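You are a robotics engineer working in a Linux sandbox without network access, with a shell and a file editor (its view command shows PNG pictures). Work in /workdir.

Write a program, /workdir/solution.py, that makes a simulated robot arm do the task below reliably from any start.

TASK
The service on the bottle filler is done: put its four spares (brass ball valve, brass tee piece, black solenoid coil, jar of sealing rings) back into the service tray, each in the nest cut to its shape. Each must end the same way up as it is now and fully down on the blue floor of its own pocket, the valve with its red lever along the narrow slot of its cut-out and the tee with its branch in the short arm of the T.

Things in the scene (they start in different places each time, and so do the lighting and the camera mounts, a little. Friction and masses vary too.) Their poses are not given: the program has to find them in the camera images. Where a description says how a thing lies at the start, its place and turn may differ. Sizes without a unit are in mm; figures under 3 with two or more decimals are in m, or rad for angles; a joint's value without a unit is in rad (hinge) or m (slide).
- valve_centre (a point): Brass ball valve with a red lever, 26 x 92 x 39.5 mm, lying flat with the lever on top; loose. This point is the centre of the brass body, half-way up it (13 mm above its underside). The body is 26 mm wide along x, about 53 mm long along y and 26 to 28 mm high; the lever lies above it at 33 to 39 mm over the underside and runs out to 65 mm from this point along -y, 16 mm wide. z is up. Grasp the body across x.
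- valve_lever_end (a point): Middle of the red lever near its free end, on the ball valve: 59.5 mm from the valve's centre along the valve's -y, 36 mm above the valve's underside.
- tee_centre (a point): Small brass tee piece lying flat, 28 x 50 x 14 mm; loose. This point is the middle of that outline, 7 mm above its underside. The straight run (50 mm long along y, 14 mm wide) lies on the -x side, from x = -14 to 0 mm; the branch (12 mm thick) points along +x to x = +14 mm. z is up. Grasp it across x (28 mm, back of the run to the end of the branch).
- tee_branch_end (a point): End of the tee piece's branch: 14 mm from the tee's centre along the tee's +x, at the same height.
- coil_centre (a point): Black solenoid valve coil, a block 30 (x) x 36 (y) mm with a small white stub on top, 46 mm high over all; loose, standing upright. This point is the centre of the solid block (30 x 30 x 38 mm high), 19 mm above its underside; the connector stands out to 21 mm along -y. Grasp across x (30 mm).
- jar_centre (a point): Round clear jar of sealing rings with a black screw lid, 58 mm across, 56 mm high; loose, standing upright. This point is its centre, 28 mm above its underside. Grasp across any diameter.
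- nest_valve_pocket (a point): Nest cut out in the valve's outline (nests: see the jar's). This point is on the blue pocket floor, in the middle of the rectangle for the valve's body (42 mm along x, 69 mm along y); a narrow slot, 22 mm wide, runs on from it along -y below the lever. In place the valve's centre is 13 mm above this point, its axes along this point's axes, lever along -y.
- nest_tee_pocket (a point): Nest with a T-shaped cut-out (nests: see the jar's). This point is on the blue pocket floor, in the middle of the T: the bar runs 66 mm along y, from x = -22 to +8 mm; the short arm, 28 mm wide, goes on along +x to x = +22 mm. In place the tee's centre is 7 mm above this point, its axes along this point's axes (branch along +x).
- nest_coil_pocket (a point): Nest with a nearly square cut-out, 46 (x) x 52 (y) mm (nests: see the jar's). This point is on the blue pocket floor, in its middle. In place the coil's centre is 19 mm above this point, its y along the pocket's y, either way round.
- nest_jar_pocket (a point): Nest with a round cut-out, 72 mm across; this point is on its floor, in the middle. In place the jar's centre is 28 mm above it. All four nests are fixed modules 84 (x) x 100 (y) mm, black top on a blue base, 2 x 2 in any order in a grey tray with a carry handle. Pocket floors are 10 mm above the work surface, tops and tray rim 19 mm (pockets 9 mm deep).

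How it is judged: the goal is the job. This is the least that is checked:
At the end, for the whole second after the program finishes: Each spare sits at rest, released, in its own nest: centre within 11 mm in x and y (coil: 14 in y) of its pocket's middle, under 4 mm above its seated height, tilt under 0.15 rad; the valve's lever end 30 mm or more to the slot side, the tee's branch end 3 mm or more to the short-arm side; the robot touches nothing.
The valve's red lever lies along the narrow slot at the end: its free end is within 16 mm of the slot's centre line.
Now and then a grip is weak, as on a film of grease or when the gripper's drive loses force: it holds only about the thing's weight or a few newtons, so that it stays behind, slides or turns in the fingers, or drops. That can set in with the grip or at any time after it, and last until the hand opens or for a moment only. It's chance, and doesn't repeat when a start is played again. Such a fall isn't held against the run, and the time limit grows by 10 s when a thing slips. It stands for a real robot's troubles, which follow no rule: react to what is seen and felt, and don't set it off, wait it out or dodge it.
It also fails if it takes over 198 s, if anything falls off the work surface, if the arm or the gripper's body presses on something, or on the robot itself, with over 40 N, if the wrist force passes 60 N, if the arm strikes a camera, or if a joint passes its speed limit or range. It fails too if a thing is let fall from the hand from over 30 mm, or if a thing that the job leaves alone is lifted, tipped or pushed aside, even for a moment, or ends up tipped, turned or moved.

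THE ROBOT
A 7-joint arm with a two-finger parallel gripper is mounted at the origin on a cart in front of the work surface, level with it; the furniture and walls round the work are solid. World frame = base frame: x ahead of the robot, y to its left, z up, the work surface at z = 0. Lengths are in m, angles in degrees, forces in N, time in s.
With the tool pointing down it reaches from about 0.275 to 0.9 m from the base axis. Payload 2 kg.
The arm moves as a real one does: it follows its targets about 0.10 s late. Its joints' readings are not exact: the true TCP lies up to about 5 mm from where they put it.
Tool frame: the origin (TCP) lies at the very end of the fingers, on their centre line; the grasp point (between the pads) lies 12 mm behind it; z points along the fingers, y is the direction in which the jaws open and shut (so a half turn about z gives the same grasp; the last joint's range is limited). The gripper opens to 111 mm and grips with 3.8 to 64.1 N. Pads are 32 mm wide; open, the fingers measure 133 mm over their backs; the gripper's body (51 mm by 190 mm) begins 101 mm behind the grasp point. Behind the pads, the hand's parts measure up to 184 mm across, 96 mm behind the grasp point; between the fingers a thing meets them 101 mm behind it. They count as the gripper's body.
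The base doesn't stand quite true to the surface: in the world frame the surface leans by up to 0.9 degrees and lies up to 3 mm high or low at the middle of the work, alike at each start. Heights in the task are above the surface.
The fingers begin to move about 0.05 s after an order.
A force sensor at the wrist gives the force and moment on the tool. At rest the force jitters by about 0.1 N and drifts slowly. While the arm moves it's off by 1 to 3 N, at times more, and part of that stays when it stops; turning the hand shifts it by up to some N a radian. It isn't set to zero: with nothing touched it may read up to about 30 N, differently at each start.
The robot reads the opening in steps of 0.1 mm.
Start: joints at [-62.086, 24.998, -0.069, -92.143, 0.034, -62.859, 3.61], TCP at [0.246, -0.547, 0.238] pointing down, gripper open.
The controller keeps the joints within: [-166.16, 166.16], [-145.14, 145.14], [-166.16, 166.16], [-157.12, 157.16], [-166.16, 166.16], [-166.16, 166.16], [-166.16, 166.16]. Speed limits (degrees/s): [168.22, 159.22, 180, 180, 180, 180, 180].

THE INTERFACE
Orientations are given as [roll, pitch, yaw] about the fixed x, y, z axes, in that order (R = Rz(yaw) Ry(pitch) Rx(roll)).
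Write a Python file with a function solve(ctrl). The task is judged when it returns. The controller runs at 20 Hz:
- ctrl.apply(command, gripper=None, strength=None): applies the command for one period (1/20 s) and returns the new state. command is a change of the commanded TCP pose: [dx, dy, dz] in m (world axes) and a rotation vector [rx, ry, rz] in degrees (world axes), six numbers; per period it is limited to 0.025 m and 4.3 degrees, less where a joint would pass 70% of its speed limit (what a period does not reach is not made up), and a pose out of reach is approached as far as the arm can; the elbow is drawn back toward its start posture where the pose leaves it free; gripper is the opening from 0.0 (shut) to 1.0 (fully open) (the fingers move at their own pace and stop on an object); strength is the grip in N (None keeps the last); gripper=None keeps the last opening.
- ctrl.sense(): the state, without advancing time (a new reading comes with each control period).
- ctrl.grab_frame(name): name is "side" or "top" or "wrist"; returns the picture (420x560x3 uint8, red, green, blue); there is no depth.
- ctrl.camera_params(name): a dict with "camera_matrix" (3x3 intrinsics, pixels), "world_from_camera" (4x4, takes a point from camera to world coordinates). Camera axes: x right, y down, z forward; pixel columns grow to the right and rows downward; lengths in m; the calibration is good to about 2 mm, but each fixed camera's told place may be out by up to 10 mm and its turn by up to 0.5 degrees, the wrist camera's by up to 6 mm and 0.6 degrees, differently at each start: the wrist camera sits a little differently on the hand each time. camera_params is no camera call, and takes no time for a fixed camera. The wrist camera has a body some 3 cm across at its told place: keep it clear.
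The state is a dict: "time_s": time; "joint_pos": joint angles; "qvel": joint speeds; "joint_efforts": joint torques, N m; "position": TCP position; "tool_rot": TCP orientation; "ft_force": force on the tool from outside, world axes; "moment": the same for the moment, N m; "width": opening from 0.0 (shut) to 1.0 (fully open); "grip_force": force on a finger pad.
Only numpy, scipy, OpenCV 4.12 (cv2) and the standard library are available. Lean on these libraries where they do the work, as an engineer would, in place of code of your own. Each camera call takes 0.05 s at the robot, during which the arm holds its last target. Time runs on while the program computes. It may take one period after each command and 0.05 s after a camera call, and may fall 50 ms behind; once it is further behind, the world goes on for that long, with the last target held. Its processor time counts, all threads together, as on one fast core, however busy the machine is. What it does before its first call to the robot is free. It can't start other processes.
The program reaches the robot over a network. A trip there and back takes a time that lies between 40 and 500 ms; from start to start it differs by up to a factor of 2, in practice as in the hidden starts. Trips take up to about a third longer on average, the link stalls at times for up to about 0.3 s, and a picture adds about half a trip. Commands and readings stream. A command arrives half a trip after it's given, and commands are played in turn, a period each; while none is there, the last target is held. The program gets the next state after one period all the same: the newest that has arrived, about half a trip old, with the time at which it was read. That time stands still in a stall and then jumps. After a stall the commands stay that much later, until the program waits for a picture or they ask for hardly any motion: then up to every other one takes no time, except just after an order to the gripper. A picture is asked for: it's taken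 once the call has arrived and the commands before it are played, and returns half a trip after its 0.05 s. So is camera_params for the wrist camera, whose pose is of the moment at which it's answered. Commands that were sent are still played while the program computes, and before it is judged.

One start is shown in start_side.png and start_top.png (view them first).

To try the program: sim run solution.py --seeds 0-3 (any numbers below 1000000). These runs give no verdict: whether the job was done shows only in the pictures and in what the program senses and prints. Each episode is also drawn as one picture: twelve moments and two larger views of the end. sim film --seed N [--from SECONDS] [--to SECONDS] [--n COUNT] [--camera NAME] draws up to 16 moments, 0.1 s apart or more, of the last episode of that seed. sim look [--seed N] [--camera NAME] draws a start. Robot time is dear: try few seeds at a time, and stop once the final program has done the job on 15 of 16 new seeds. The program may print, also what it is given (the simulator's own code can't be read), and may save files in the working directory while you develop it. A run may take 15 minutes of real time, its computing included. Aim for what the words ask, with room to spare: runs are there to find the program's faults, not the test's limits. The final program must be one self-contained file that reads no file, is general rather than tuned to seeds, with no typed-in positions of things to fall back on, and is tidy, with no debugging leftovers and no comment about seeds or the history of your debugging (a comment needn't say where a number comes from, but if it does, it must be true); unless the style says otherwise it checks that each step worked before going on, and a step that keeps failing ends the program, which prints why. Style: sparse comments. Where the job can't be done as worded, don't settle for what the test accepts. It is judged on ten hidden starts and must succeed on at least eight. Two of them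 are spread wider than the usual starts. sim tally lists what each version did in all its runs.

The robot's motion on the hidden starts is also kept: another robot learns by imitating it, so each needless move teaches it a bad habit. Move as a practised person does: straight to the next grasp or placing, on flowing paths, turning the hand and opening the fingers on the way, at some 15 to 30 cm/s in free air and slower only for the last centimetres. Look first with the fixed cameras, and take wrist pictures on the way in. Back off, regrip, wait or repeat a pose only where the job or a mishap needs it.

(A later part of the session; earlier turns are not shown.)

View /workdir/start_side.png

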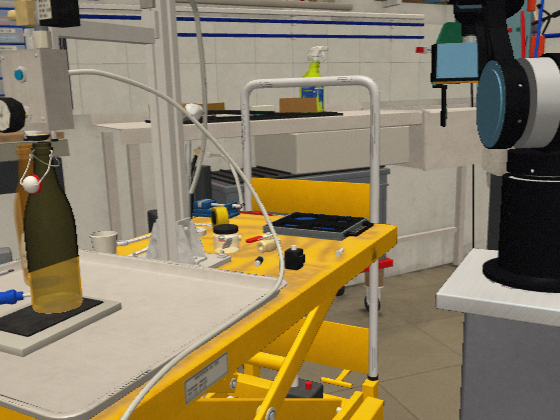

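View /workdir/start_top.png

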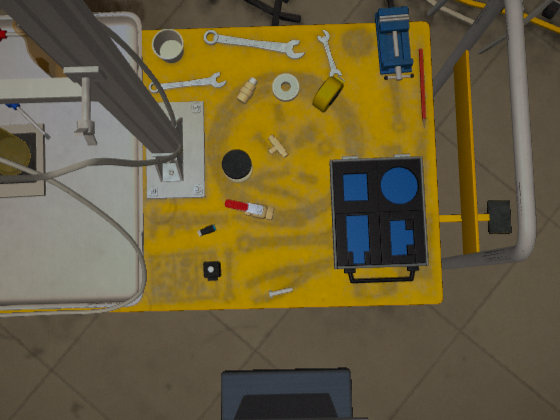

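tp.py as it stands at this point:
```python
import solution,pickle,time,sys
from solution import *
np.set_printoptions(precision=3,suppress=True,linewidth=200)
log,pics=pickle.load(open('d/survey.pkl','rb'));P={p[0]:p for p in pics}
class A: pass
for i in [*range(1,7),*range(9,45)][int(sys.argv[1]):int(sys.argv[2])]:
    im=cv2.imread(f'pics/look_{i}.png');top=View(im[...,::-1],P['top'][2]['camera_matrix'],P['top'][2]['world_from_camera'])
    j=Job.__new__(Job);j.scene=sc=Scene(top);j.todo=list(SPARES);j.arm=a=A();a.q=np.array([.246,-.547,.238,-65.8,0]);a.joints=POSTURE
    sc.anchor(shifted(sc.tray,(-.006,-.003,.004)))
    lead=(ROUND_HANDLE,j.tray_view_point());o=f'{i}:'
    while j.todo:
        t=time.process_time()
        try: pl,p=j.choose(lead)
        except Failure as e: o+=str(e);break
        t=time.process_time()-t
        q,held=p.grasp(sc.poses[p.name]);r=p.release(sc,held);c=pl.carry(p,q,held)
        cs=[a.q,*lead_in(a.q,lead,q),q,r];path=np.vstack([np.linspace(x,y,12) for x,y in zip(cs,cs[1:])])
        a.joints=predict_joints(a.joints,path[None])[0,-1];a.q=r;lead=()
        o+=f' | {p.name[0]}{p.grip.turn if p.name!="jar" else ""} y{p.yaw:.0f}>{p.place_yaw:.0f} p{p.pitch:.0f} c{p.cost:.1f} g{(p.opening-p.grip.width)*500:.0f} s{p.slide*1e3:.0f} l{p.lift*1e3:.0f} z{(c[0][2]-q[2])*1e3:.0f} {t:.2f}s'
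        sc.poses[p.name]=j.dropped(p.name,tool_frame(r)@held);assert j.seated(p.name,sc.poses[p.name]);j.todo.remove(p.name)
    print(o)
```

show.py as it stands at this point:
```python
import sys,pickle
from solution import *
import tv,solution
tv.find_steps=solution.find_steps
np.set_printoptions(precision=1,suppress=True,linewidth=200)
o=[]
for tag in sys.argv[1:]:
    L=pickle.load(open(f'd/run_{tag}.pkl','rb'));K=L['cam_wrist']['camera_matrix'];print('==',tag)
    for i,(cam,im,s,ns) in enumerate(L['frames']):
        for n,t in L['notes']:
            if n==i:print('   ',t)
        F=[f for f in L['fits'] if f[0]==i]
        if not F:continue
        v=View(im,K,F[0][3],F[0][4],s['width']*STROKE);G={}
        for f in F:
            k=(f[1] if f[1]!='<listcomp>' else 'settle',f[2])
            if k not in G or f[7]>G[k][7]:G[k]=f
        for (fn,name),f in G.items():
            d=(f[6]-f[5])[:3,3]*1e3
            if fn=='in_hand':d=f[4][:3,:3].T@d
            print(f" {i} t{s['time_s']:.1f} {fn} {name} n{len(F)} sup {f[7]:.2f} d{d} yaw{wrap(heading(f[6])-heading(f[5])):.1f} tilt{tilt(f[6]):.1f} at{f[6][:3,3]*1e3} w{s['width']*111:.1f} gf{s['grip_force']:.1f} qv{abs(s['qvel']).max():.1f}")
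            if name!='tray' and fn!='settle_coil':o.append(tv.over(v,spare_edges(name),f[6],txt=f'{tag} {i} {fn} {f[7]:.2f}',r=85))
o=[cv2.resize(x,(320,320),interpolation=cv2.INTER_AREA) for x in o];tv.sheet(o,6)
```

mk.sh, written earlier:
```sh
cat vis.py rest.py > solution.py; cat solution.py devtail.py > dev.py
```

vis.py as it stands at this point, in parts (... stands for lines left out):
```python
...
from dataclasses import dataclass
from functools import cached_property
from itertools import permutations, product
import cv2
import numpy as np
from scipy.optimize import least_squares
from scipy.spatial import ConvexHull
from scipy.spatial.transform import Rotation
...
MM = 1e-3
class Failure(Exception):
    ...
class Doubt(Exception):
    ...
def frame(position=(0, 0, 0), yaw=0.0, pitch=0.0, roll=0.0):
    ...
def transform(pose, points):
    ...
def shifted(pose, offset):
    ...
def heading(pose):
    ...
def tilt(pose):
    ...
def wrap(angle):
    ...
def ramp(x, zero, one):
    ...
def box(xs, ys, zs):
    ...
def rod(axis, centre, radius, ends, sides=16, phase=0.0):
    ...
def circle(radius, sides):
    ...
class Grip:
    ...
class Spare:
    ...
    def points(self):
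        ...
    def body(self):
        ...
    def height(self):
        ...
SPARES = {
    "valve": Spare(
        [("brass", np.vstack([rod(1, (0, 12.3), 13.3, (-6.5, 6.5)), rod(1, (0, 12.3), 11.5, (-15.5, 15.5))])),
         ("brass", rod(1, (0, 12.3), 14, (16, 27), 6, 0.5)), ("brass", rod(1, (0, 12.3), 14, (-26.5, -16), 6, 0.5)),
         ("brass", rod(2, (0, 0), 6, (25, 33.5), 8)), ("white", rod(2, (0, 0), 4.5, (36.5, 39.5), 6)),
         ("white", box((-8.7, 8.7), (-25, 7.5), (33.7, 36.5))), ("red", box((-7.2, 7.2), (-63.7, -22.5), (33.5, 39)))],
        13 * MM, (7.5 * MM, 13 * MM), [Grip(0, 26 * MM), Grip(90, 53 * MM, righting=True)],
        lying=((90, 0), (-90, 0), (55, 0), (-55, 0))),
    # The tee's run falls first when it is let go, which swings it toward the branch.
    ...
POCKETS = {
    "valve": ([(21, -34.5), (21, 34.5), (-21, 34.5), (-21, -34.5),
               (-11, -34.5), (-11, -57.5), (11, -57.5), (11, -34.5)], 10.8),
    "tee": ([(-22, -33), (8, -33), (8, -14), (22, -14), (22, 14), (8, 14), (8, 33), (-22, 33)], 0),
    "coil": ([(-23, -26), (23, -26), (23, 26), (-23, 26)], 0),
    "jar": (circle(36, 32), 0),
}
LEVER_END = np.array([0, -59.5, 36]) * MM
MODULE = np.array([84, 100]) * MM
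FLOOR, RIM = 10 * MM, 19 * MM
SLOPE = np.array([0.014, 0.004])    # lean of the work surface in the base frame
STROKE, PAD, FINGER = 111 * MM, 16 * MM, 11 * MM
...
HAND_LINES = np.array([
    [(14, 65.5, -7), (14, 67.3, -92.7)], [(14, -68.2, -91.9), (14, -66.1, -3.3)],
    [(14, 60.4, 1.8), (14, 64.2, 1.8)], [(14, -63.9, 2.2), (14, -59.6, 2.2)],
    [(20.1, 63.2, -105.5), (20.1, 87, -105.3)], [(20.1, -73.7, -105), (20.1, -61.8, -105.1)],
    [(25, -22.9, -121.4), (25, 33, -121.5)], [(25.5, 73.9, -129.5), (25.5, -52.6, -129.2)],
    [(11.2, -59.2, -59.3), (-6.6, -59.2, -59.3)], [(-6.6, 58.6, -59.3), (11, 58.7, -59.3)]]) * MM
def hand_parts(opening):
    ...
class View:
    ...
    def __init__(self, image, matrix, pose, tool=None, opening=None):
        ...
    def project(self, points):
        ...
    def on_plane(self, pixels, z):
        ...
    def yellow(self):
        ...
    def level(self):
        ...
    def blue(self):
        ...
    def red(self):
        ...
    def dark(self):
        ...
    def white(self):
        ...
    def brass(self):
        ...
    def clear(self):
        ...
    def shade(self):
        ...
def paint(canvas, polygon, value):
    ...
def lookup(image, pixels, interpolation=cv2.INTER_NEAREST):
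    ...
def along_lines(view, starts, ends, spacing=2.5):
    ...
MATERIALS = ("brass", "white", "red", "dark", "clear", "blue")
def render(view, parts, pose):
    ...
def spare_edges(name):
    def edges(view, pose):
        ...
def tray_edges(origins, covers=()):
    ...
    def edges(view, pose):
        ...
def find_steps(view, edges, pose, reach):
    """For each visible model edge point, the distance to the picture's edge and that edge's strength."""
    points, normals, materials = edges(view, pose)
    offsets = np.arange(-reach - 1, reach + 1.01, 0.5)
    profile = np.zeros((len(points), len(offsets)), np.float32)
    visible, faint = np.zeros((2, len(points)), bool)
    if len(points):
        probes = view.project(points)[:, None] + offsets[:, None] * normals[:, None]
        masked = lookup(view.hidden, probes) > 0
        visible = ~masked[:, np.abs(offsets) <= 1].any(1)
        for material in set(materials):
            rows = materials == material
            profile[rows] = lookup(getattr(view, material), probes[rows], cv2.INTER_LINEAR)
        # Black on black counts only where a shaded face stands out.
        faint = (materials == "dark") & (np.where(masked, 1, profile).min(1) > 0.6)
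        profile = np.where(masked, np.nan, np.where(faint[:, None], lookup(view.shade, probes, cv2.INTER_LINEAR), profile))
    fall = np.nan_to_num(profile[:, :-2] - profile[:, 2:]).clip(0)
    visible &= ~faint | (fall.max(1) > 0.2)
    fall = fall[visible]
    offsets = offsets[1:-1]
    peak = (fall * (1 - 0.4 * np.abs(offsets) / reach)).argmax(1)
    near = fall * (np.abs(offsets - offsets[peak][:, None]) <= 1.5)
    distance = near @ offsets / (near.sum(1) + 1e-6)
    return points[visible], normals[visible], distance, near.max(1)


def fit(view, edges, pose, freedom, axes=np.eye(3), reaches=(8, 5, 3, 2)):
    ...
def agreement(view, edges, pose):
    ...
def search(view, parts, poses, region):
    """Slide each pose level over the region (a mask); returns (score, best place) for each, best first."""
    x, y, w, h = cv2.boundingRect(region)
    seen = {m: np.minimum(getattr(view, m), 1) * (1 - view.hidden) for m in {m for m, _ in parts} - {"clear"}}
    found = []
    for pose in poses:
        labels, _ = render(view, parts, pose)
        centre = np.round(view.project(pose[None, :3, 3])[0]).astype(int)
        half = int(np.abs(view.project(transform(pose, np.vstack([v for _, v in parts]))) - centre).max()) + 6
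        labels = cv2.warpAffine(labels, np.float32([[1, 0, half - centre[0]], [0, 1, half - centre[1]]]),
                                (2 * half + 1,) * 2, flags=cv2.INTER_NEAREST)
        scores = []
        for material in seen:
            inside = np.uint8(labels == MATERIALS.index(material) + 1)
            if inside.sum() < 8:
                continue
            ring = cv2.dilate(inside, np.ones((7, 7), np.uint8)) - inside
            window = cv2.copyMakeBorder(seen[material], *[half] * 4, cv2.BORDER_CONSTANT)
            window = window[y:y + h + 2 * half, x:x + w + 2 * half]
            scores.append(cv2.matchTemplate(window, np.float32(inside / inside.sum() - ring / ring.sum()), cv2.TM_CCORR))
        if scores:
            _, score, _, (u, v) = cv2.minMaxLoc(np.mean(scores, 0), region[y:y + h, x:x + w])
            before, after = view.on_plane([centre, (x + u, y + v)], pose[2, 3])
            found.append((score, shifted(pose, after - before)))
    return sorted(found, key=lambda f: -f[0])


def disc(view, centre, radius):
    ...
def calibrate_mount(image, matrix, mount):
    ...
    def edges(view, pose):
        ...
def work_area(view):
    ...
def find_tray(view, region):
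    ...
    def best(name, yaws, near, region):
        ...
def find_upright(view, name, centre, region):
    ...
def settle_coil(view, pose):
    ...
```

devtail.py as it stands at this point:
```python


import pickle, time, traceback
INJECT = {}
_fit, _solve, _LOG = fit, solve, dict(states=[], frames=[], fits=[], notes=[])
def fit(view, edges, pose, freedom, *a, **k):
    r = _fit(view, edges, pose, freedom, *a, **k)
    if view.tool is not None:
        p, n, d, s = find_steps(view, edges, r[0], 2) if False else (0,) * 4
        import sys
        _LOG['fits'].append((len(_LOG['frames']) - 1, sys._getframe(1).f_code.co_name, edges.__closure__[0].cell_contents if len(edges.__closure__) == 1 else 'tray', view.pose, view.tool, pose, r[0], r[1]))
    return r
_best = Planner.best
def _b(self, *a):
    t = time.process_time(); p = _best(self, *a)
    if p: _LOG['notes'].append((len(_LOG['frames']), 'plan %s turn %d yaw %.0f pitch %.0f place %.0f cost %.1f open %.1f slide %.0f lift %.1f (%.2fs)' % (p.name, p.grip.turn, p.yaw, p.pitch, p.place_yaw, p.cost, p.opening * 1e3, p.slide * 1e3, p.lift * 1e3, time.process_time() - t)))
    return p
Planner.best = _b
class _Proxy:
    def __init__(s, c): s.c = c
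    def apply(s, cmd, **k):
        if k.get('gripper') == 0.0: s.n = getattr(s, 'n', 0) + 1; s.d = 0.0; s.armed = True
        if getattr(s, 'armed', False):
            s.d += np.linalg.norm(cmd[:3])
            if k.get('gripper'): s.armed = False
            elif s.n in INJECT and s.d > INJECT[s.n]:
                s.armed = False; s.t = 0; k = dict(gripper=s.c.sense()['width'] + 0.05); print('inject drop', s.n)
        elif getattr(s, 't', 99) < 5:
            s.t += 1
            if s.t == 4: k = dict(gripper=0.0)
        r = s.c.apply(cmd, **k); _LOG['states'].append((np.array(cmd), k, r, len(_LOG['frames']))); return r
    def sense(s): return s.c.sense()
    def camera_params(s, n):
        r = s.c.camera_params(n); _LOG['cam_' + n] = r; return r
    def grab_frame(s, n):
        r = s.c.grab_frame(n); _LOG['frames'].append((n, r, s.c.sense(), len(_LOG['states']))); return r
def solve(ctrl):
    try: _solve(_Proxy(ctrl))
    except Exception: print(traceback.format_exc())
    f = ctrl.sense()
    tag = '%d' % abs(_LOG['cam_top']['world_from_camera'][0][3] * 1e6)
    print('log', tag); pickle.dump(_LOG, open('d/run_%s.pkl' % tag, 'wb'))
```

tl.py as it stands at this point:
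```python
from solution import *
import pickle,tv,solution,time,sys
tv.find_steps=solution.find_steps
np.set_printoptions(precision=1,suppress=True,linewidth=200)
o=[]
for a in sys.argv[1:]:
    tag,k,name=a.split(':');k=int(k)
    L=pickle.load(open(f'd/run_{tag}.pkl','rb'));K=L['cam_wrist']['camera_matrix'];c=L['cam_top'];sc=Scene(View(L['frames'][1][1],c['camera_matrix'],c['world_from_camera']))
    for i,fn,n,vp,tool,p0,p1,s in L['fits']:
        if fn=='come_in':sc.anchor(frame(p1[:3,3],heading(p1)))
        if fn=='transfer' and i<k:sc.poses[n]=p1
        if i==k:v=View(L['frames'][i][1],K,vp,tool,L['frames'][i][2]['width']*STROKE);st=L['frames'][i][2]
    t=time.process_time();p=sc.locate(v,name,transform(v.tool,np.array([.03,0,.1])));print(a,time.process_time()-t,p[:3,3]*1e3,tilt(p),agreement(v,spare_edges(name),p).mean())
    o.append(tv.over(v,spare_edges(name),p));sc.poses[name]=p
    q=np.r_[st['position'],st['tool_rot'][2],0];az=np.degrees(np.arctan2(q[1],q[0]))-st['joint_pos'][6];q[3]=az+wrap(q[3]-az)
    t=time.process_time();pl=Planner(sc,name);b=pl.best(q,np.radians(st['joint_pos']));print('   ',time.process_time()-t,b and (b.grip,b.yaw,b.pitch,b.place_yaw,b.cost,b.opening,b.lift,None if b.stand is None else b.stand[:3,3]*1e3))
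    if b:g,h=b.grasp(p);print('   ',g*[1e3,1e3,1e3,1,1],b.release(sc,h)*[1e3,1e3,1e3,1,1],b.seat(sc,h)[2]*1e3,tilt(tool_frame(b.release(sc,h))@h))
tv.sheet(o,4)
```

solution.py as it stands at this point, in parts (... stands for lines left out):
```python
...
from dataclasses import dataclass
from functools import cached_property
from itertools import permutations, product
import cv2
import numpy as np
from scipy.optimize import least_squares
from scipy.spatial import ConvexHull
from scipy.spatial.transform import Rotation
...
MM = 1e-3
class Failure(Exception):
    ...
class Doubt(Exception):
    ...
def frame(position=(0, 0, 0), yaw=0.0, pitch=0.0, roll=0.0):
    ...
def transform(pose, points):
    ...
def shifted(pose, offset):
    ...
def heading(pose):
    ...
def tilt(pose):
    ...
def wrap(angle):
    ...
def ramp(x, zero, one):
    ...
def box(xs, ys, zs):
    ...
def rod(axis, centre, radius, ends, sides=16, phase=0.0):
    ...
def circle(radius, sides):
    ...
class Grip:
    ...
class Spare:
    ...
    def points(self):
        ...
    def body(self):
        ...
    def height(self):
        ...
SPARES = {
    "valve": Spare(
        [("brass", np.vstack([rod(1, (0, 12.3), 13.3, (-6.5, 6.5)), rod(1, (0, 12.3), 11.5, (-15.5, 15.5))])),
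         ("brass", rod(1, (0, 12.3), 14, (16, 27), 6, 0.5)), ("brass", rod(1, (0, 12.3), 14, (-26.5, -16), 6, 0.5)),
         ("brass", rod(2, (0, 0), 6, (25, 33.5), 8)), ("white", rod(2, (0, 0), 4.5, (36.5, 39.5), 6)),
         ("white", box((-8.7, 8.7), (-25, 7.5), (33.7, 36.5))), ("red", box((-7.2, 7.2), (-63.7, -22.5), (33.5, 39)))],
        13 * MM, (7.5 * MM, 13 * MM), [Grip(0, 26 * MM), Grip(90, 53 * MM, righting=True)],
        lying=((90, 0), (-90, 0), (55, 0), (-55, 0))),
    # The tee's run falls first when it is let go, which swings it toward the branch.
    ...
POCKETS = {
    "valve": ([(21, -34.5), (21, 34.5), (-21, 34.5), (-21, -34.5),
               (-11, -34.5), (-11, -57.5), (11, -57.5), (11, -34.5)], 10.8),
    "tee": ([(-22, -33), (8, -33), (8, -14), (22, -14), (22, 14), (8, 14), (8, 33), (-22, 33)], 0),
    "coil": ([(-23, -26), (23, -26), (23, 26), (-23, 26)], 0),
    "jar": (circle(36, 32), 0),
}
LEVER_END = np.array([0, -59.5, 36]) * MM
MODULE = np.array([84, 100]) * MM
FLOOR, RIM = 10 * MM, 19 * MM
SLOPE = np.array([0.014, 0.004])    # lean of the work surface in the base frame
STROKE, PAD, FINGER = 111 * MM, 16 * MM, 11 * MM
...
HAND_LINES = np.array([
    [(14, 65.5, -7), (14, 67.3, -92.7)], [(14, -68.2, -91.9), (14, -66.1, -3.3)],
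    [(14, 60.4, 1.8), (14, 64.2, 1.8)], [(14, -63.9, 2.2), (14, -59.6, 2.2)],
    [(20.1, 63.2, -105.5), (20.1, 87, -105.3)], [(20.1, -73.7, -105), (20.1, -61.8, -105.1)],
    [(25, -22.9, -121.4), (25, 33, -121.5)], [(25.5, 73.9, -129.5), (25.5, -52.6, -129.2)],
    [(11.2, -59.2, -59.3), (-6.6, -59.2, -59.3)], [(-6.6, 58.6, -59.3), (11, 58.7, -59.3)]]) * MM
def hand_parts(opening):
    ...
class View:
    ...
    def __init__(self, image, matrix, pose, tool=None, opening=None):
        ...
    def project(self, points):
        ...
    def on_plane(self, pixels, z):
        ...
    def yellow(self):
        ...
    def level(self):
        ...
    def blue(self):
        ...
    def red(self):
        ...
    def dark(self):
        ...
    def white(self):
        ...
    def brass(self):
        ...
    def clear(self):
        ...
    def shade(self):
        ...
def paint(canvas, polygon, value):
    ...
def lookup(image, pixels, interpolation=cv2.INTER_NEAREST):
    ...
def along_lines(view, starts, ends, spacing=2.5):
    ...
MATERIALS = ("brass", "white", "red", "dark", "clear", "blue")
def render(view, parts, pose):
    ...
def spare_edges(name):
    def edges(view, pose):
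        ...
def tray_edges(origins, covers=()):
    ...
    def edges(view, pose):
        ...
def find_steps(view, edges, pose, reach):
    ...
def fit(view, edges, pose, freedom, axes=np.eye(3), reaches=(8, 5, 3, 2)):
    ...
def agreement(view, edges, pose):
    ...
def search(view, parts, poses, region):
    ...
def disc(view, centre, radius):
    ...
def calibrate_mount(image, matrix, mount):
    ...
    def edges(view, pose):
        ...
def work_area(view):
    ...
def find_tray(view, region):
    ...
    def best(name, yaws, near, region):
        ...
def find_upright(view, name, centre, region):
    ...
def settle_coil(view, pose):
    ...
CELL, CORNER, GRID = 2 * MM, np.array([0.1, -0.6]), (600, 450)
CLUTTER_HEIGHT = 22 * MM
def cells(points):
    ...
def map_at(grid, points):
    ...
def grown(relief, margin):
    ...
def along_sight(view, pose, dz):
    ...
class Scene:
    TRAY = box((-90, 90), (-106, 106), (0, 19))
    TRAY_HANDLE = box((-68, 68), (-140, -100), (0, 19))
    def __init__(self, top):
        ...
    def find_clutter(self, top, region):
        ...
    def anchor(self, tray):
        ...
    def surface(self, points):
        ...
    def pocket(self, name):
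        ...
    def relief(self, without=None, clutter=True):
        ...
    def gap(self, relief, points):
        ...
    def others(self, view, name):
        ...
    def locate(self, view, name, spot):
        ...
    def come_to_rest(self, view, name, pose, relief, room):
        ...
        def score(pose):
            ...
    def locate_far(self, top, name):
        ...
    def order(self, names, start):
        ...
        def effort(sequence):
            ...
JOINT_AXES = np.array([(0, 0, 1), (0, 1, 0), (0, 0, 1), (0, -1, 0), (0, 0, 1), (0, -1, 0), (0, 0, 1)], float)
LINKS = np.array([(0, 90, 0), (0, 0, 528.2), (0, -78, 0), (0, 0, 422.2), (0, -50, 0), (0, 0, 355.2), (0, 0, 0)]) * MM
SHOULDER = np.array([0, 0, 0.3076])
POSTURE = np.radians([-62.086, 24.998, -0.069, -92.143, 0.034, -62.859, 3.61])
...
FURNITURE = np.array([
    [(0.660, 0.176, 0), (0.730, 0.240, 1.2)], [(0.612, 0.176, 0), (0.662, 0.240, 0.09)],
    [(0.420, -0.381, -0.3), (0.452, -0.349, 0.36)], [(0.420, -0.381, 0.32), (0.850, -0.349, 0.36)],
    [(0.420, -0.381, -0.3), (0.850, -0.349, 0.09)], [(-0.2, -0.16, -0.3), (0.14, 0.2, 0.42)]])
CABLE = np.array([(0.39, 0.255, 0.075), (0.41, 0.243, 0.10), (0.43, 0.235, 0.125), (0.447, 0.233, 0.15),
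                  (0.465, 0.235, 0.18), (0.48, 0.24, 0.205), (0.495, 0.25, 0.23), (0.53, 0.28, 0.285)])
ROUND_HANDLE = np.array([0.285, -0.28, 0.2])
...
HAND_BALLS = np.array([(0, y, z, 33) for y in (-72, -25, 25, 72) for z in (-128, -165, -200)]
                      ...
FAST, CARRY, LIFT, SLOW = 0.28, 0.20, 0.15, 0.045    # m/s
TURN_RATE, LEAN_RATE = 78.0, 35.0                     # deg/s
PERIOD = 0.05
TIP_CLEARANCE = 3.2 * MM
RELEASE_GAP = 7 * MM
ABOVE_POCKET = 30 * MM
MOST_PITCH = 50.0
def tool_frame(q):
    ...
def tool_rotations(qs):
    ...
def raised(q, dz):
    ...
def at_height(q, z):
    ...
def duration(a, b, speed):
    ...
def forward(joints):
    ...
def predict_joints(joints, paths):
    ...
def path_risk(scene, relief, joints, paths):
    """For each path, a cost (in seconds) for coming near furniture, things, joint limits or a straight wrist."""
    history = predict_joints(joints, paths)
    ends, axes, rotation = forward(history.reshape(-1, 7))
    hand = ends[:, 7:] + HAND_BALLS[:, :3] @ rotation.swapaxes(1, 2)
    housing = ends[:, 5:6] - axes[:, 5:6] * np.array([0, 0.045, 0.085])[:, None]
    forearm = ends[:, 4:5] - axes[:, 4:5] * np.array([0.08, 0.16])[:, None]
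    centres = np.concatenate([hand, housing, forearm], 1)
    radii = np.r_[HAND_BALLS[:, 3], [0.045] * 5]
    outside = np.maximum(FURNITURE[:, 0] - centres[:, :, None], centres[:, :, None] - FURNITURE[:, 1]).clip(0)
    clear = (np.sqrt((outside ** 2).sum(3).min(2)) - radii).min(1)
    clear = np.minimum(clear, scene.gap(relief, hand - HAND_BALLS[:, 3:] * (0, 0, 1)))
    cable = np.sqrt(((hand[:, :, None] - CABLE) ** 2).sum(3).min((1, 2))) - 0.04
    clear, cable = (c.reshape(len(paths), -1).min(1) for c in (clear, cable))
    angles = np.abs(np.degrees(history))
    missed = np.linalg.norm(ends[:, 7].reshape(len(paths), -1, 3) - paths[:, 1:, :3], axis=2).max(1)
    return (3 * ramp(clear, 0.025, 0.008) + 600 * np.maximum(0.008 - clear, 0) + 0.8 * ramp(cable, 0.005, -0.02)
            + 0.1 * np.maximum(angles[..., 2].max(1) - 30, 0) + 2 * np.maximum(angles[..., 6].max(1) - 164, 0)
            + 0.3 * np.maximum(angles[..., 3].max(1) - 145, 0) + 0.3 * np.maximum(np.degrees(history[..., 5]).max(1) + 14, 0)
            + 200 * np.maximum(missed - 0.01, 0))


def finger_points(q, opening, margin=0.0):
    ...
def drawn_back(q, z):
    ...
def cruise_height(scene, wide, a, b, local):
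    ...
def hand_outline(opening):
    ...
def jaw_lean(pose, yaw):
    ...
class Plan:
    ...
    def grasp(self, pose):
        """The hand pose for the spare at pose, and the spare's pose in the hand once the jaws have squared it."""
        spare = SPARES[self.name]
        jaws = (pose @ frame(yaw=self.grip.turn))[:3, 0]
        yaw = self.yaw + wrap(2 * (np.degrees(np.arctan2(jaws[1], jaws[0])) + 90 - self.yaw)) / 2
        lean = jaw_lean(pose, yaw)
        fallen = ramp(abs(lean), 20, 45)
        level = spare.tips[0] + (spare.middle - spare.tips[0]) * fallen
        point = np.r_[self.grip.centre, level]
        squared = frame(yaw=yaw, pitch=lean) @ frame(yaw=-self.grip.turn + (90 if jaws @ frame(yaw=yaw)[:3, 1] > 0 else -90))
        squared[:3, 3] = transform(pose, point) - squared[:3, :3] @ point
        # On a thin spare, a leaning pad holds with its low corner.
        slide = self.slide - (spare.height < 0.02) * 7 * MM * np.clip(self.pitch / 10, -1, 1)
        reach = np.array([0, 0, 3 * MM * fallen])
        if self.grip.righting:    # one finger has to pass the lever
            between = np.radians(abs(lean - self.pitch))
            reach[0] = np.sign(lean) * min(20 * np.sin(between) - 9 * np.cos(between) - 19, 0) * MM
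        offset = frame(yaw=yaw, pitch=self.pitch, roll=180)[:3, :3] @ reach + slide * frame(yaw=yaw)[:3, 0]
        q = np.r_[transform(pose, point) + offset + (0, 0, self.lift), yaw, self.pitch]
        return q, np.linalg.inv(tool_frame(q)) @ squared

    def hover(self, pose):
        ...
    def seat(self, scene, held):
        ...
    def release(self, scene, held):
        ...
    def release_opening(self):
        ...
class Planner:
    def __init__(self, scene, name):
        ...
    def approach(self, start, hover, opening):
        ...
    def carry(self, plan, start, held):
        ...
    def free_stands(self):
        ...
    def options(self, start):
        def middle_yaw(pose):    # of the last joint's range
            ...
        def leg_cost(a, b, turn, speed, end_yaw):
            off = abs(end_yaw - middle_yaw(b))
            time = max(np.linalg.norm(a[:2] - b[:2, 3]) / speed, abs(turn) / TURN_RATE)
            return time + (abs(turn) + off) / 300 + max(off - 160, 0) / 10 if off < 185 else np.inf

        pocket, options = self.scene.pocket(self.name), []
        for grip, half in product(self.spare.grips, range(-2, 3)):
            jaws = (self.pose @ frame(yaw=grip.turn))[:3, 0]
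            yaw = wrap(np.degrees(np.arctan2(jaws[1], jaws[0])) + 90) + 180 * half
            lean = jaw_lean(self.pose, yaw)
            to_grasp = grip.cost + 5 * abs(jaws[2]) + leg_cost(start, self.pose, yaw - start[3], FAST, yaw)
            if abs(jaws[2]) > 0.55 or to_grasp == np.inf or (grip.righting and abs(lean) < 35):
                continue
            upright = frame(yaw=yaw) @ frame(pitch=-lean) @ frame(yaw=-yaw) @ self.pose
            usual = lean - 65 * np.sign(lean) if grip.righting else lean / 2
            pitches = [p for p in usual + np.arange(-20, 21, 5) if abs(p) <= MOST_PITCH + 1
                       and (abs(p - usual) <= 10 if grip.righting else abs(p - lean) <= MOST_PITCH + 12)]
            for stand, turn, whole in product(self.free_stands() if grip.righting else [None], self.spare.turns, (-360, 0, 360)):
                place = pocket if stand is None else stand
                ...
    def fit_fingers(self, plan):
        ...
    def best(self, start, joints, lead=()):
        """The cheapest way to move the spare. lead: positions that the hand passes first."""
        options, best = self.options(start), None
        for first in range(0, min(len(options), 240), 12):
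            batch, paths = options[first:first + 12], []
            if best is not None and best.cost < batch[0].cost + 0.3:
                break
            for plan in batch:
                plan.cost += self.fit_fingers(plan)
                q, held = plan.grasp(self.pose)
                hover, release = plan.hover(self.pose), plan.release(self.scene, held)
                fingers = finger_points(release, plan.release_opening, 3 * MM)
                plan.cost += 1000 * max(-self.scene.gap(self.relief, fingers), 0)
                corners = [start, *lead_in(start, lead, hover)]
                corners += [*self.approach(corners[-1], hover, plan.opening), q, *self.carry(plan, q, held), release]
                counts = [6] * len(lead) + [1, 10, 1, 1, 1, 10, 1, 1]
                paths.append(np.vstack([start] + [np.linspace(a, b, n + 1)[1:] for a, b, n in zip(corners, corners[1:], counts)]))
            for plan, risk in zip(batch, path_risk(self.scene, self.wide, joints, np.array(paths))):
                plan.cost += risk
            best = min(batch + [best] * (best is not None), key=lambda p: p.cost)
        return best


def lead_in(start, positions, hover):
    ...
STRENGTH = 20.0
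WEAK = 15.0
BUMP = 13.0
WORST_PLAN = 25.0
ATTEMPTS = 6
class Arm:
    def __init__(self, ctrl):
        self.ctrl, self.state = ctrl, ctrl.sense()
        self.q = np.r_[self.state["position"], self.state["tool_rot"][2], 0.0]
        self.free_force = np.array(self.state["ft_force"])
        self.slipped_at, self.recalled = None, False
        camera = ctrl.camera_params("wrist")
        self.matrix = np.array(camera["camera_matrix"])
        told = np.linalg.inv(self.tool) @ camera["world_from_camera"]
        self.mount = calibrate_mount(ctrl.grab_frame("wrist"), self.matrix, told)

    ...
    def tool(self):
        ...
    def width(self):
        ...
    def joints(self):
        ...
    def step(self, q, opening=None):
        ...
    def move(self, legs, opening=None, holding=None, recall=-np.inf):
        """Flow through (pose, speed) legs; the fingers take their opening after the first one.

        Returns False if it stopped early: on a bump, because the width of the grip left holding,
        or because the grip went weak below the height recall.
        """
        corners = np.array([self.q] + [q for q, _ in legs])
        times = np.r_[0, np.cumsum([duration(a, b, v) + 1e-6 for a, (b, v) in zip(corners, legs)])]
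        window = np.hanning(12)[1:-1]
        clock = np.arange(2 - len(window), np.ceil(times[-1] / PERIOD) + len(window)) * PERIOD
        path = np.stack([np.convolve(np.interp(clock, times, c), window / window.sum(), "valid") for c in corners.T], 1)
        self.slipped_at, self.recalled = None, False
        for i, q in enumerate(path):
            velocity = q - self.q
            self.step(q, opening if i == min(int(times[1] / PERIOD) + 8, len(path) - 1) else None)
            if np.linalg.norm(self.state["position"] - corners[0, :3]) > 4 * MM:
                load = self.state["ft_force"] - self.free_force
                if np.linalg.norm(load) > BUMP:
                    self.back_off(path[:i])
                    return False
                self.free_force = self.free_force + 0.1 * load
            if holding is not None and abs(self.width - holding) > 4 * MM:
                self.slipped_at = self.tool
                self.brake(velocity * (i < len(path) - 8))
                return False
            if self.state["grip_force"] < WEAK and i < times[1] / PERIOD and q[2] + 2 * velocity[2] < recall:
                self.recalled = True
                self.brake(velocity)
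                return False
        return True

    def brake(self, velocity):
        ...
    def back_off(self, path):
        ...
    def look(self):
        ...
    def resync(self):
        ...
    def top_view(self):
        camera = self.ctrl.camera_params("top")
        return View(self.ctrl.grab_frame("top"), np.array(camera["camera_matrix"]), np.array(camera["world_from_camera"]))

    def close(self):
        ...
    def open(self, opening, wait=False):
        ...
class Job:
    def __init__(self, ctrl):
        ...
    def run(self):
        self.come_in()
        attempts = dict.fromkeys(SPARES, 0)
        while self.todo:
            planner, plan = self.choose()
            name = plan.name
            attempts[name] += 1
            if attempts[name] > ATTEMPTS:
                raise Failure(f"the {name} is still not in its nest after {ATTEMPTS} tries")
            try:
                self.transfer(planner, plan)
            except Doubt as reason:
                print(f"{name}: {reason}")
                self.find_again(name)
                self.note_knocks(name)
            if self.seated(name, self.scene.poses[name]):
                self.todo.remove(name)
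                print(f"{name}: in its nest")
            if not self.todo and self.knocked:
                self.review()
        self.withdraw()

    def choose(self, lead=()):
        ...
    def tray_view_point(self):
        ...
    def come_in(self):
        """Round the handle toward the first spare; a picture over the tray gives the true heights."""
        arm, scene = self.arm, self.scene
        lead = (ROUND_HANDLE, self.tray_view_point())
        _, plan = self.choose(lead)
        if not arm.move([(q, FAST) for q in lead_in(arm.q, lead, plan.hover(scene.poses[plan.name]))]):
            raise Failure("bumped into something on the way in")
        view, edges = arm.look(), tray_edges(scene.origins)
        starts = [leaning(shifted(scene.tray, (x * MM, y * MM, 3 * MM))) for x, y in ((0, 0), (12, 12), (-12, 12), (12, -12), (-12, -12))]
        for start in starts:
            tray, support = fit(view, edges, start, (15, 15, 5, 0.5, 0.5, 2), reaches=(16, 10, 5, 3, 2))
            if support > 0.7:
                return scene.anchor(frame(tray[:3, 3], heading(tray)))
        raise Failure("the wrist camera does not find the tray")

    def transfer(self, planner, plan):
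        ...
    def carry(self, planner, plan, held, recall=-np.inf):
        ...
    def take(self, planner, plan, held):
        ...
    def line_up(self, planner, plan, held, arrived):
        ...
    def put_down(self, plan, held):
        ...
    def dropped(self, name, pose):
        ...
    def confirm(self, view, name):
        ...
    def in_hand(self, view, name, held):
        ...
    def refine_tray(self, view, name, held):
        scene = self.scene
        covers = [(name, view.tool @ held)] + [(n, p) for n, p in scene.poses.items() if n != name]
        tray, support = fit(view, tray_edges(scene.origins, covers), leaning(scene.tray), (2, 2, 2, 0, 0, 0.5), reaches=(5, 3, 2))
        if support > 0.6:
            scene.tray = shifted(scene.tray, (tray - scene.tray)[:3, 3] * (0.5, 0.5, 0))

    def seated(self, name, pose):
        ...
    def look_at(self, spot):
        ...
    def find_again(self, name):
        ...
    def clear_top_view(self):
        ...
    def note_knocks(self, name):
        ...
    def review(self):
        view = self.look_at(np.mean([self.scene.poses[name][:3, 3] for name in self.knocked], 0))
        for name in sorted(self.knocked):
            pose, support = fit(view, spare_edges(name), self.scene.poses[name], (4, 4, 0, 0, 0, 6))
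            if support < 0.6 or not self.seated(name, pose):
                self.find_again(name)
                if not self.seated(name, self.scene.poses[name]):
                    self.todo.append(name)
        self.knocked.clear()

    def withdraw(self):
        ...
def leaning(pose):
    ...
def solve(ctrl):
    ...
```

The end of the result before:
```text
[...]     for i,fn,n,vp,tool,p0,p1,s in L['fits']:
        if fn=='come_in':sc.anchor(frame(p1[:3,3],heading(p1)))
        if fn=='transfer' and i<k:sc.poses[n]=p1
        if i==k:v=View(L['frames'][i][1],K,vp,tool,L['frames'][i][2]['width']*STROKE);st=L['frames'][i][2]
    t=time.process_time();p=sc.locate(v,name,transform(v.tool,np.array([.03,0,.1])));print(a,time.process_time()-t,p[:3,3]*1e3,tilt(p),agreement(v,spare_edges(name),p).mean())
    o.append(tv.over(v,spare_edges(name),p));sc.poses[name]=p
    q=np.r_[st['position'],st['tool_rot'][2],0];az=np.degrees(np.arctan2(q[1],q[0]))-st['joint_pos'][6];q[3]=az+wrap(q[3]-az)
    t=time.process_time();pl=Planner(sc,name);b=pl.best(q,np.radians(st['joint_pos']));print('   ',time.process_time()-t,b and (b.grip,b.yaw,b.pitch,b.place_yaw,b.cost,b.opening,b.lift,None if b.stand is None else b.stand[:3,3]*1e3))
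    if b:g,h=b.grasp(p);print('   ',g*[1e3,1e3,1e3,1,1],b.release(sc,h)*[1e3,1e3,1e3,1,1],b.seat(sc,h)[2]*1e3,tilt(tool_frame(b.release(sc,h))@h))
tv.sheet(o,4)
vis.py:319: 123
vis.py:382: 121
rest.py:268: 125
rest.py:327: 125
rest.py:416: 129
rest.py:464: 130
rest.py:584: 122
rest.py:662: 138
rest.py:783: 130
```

```bash
cd /workdir && python3 - <<'E'
s=open('rest.py').read()
def rep(a,b,n=1):
    global s
    assert s.count(a)==n,(a,s.count(a))
    s=s.replace(a,b)
rep("i < times[1] / PERIOD and q[2]","i < first_leg + 3 and q[2]")
rep("""        self.slipped_at, self.recalled = None, False
        for i, q""","""        first_leg = int(times[1] / PERIOD)
        self.slipped_at, self.recalled = None, False
        for i, q""")
rep("min(int(times[1] / PERIOD) + 8,","min(first_leg + 8,")
rep("""                self.find_again(name)
                self.note_knocks(name)
""","""                self.find_again(name)
""")
rep("""                print(f"{name}: in its nest")
""","""                print(f"{name}: in its nest")
            else:
                self.note_knocks(name)
""")
rep("""    return (3 * ramp(clear, 0.025, 0.008) + 600 * np.maximum(0.008 - clear, 0) + 0.8 * ramp(cable, 0.005, -0.02)
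            + 0.1 * np.maximum(angles[..., 2].max(1) - 30, 0) + 2 * np.maximum(angles[..., 6].max(1) - 164, 0)
            + 0.3 * np.maximum(angles[..., 3].max(1) - 145, 0) + 0.3 * np.maximum(np.degrees(history[..., 5]).max(1) + 14, 0)
            + 200 * np.maximum(missed - 0.01, 0))
""","""    penalties = ((600, 0.008 - clear), (200, missed - 0.01), (0.1, angles[:, 2] - 30), (0.3, angles[:, 3] - 145),
                 (0.3, np.degrees(history[..., 5]).max(1) + 14), (2, angles[:, 6] - 164))
    return (3 * ramp(clear, 0.025, 0.008) + 0.8 * ramp(cable, 0.005, -0.02)
            + sum(weight * excess.clip(0) for weight, excess in penalties))
""")
rep("angles = np.abs(np.degrees(history))\n","angles = np.abs(np.degrees(history)).max(1)\n")
rep("""        squared = frame(yaw=yaw, pitch=lean) @ frame(yaw=-self.grip.turn + (90 if jaws @ frame(yaw=yaw)[:3, 1] > 0 else -90))
""","""        quarter = 90 if jaws @ frame(yaw=yaw)[:3, 1] > 0 else -90
        squared = frame(yaw=yaw, pitch=lean) @ frame(yaw=quarter - self.grip.turn)
""")
rep("""            for stand, turn, whole in product(self.free_stands() if grip.righting else [None], self.spare.turns, (-360, 0, 360)):
""","""            stands = self.free_stands() if grip.righting else [None]
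            for stand, turn, whole in product(stands, self.spare.turns, (-360, 0, 360)):
""")
rep("""                paths.append(np.vstack([start] + [np.linspace(a, b, n + 1)[1:] for a, b, n in zip(corners, corners[1:], counts)]))
""","""                legs = [np.linspace(a, b, n + 1)[1:] for a, b, n in zip(corners, corners[1:], counts)]
                paths.append(np.vstack([start, *legs]))
""")
rep("""        return View(self.ctrl.grab_frame("top"), np.array(camera["camera_matrix"]), np.array(camera["world_from_camera"]))
""","""        image = self.ctrl.grab_frame("top")
        return View(image, np.array(camera["camera_matrix"]), np.array(camera["world_from_camera"]))
""")
rep("""        starts = [leaning(shifted(scene.tray, (x * MM, y * MM, 3 * MM))) for x, y in ((0, 0), (12, 12), (-12, 12), (12, -12), (-12, -12))]
        for start in starts:
""","""        for x, y in ((0, 0), *product((12, -12), repeat=2)):
            start = leaning(shifted(scene.tray, np.array([x, y, 3]) * MM))
""")
rep("""        tray, support = fit(view, tray_edges(scene.origins, covers), leaning(scene.tray), (2, 2, 2, 0, 0, 0.5), reaches=(5, 3, 2))
""","""        edges = tray_edges(scene.origins, covers)
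        tray, support = fit(view, edges, leaning(scene.tray), (2, 2, 2, 0, 0, 0.5), reaches=(5, 3, 2))
""")
open('rest.py','w').write(s)
s=open('vis.py').read()
rep("""        profile = np.where(masked, np.nan, np.where(faint[:, None], lookup(view.shade, probes, cv2.INTER_LINEAR), profile))
""","""        profile[faint] = lookup(view.shade, probes, cv2.INTER_LINEAR)[faint]
        profile[masked] = np.nan
""")
rep("""            scores.append(cv2.matchTemplate(window, np.float32(inside / inside.sum() - ring / ring.sum()), cv2.TM_CCORR))
""","""            template = np.float32(inside / inside.sum() - ring / ring.sum())
            scores.append(cv2.matchTemplate(window, template, cv2.TM_CCORR))
""")
open('vis.py','w').write(s)
s=open('devtail.py').read()
rep("INJECT = {}\n","INJECT = {}\nFAKE = {}\n")
rep("        r = s.c.apply(cmd, **k); _LOG","        r = s.c.apply(cmd, **k)\n        if getattr(s, 'armed', False) and s.d > FAKE.get(s.n, 99): r = dict(r, grip_force=5.0)\n        _LOG")
open('devtail.py','w').write(s)
E
sed -i "s/fn=='transfer'/fn in('transfer','put_down')/" tl.py
sh mk.sh; awk 'length>120{print FILENAME":"FNR": "length}' vis.py rest.py; python3 tp.py 0 6; python3 show.py 386096 | cut -c1-150
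```

```text
1: | c0 y39>-12 p0 c4.0 g8 s0 l0 z38 0.11s | t0 y122>-12 p-10 c5.9 g7 s0 l1 z36 0.06s | j y-0>-12 p0 c1.9 g8 s0 l0 z40 0.07s | v0 y-41>-12 p0 c2.5 g8 s0 l0 z42 0.05s
2: | c0 y53>11 p0 c5.0 g8 s0 l0 z55 0.06s | t0 y-122>11 p5 c5.3 g7 s0 l0 z53 0.05s | v0 y-47>-169 p0 c4.1 g8 s0 l0 z42 0.05s | j y-77>-64 p0 c5.0 g8 s0 l0 z66 0.21s
3: | v0 y7>-188 p0 c8.7 g8 s0 l0 z42 0.06s | c0 y-89>-8 p0 c3.5 g8 s0 l0 z63 0.05s | t0 y146>-8 p0 c6.4 g7 s0 l0 z38 0.05s | j y1>-8 p-5 c2.5 g8 s0 l0 z39 0.15s
4: | j y-14>-12 p0 c3.7 g8 s0 l0 z39 0.08s | t0 y67>3 p0 c4.3 g7 s0 l0 z39 0.05s | v0 y-15>3 p0 c2.8 g8 s0 l0 z41 0.05s | c0 y-45>3 p0 c6.2 g8 s0 l0 z66 0.09s
5: | j y-14>-23 p0 c3.9 g8 s0 l0 z40 0.08s | v0 y-99>-8 p0 c3.9 g8 s0 l0 z43 0.05s | c0 y-80>-8 p5 c3.2 g8 s0 l0 z38 0.05s | t0 y22>-8 p0 c1.6 g7 s0 l0 z39 0.05s
6: | v0 y-55>-4 p0 c5.3 g8 s0 l0 z40 0.06s | j y0>-4 p0 c1.5 g8 s0 l0 z38 0.07s | t0 y-1>-184 p0 c5.0 g7 s0 l0 z39 0.05s | c0 y-23>-4 p20 c7.0 g8 s0 l0 z38 0.05s
== 386096
    plan jar turn 45 yaw -48 pitch 0 place -21 cost 5.1 open 72.0 slide 0 lift 0.0 (0.07s)
 2 t5.1 come_in tray n1 sup 1.00 d[-3.4 -1.6  1.6] yaw-0.5 tilt0.8 at[ 580.6 -177.6    4.6] w111.0 gf0.0 qv0.6
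    plan jar turn 45 yaw -49 pitch 0 place -22 cost 3.4 open 72.0 slide 0 lift 0.0 (0.05s)
 3 t7.5 confirm jar n1 sup 1.00 d[ 0.6 -0.4  0. ] yaw0.0 tilt0.0 at[495.6 180.1   4.8] w72.0 gf0.0 qv0.3
 5 t13.3 come_to_rest jar n30 sup 0.93 d[-2.   0.6 -7.9] yaw0.9 tilt89.2 at[462.9 101.7  25.8] w111.0 gf0.0 qv0.2
    plan jar turn 0 yaw -46 pitch 35 place -149 cost 8.6 open 72.0 slide -6 lift 22.3 (1.59s)
 6 t17.7 confirm jar n1 sup 0.52 d[-0.2  3.5  0. ] yaw6.0 tilt92.2 at[464.1 105.2  33. ] w72.0 gf0.0 qv0.1
 7 t22.1 come_to_rest jar n30 sup 0.78 d[  1.8   0.7 -11.5] yaw104.5 tilt91.3 at[465.1 101.9  30.6] w111.0 gf0.0 qv0.3
    plan jar turn 0 yaw -48 pitch 40 place -127 cost 9.6 open 72.0 slide 0 lift 22.4 (1.56s)
 8 t26.8 confirm jar n1 sup 0.38 d[-2.6  4.   0. ] yaw-165.6 tilt92.0 at[462.8 105.8  32. ] w72.0 gf0.0 qv0.2
 9 t29.1 come_to_rest jar n27 sup 0.83 d[  2.    1.2 -11. ] yaw-115.6 tilt91.4 at[465.6 101.5  31.1] w111.0 gf0.0 qv0.1
    plan jar turn 150 yaw -48 pitch 45 place -127 cost 10.1 open 72.0 slide 0 lift 23.2 (1.54s)
 10 t33.7 confirm jar n1 sup 0.65 d[-2.1  3.8  0. ] yaw-25.7 tilt89.5 at[463.5 105.1  32. ] w72.0 gf0.0 qv0.3
 11 t38.7 come_to_rest jar n30 sup 0.77 d[ -7.9  -5.6 -10.4] yaw132.6 tilt91.2 at[465.6 101.9  31.6] w111.0 gf0.0 qv0.2
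    plan jar turn 0 yaw -47 pitch 45 place -127 cost 10.1 open 72.0 slide 0 lift 23.2 (1.77s)
 12 t43.4 confirm jar n1 sup 0.64 d[-2.   3.6  0. ] yaw62.6 tilt89.7 at[463.4 105.1  32. ] w72.0 gf0.0 qv0.5
 13 t48.4 come_to_rest jar n27 sup 0.75 d[ -7.3  -5.2 -10. ] yaw122.1 tilt91.7 at[465.6 101.9  32. ] w111.0 gf0.0 qv0.5
    plan jar turn 165 yaw -48 pitch 45 place -127 cost 10.1 open 72.0 slide 0 lift 23.2 (1.82s)
 14 t53.1 confirm jar n1 sup 0.33 d[-3.2  4.3  0. ] yaw-166.5 tilt91.8 at[462.4 105.9  32. ] w72.0 gf0.0 qv0.2
 15 t55.6 come_to_rest jar n30 sup 0.85 d[  1.6   0.8 -11.4] yaw-136.7 tilt91.4 at[465.5 101.9  30.7] w111.0 gf0.0 qv0.1
```

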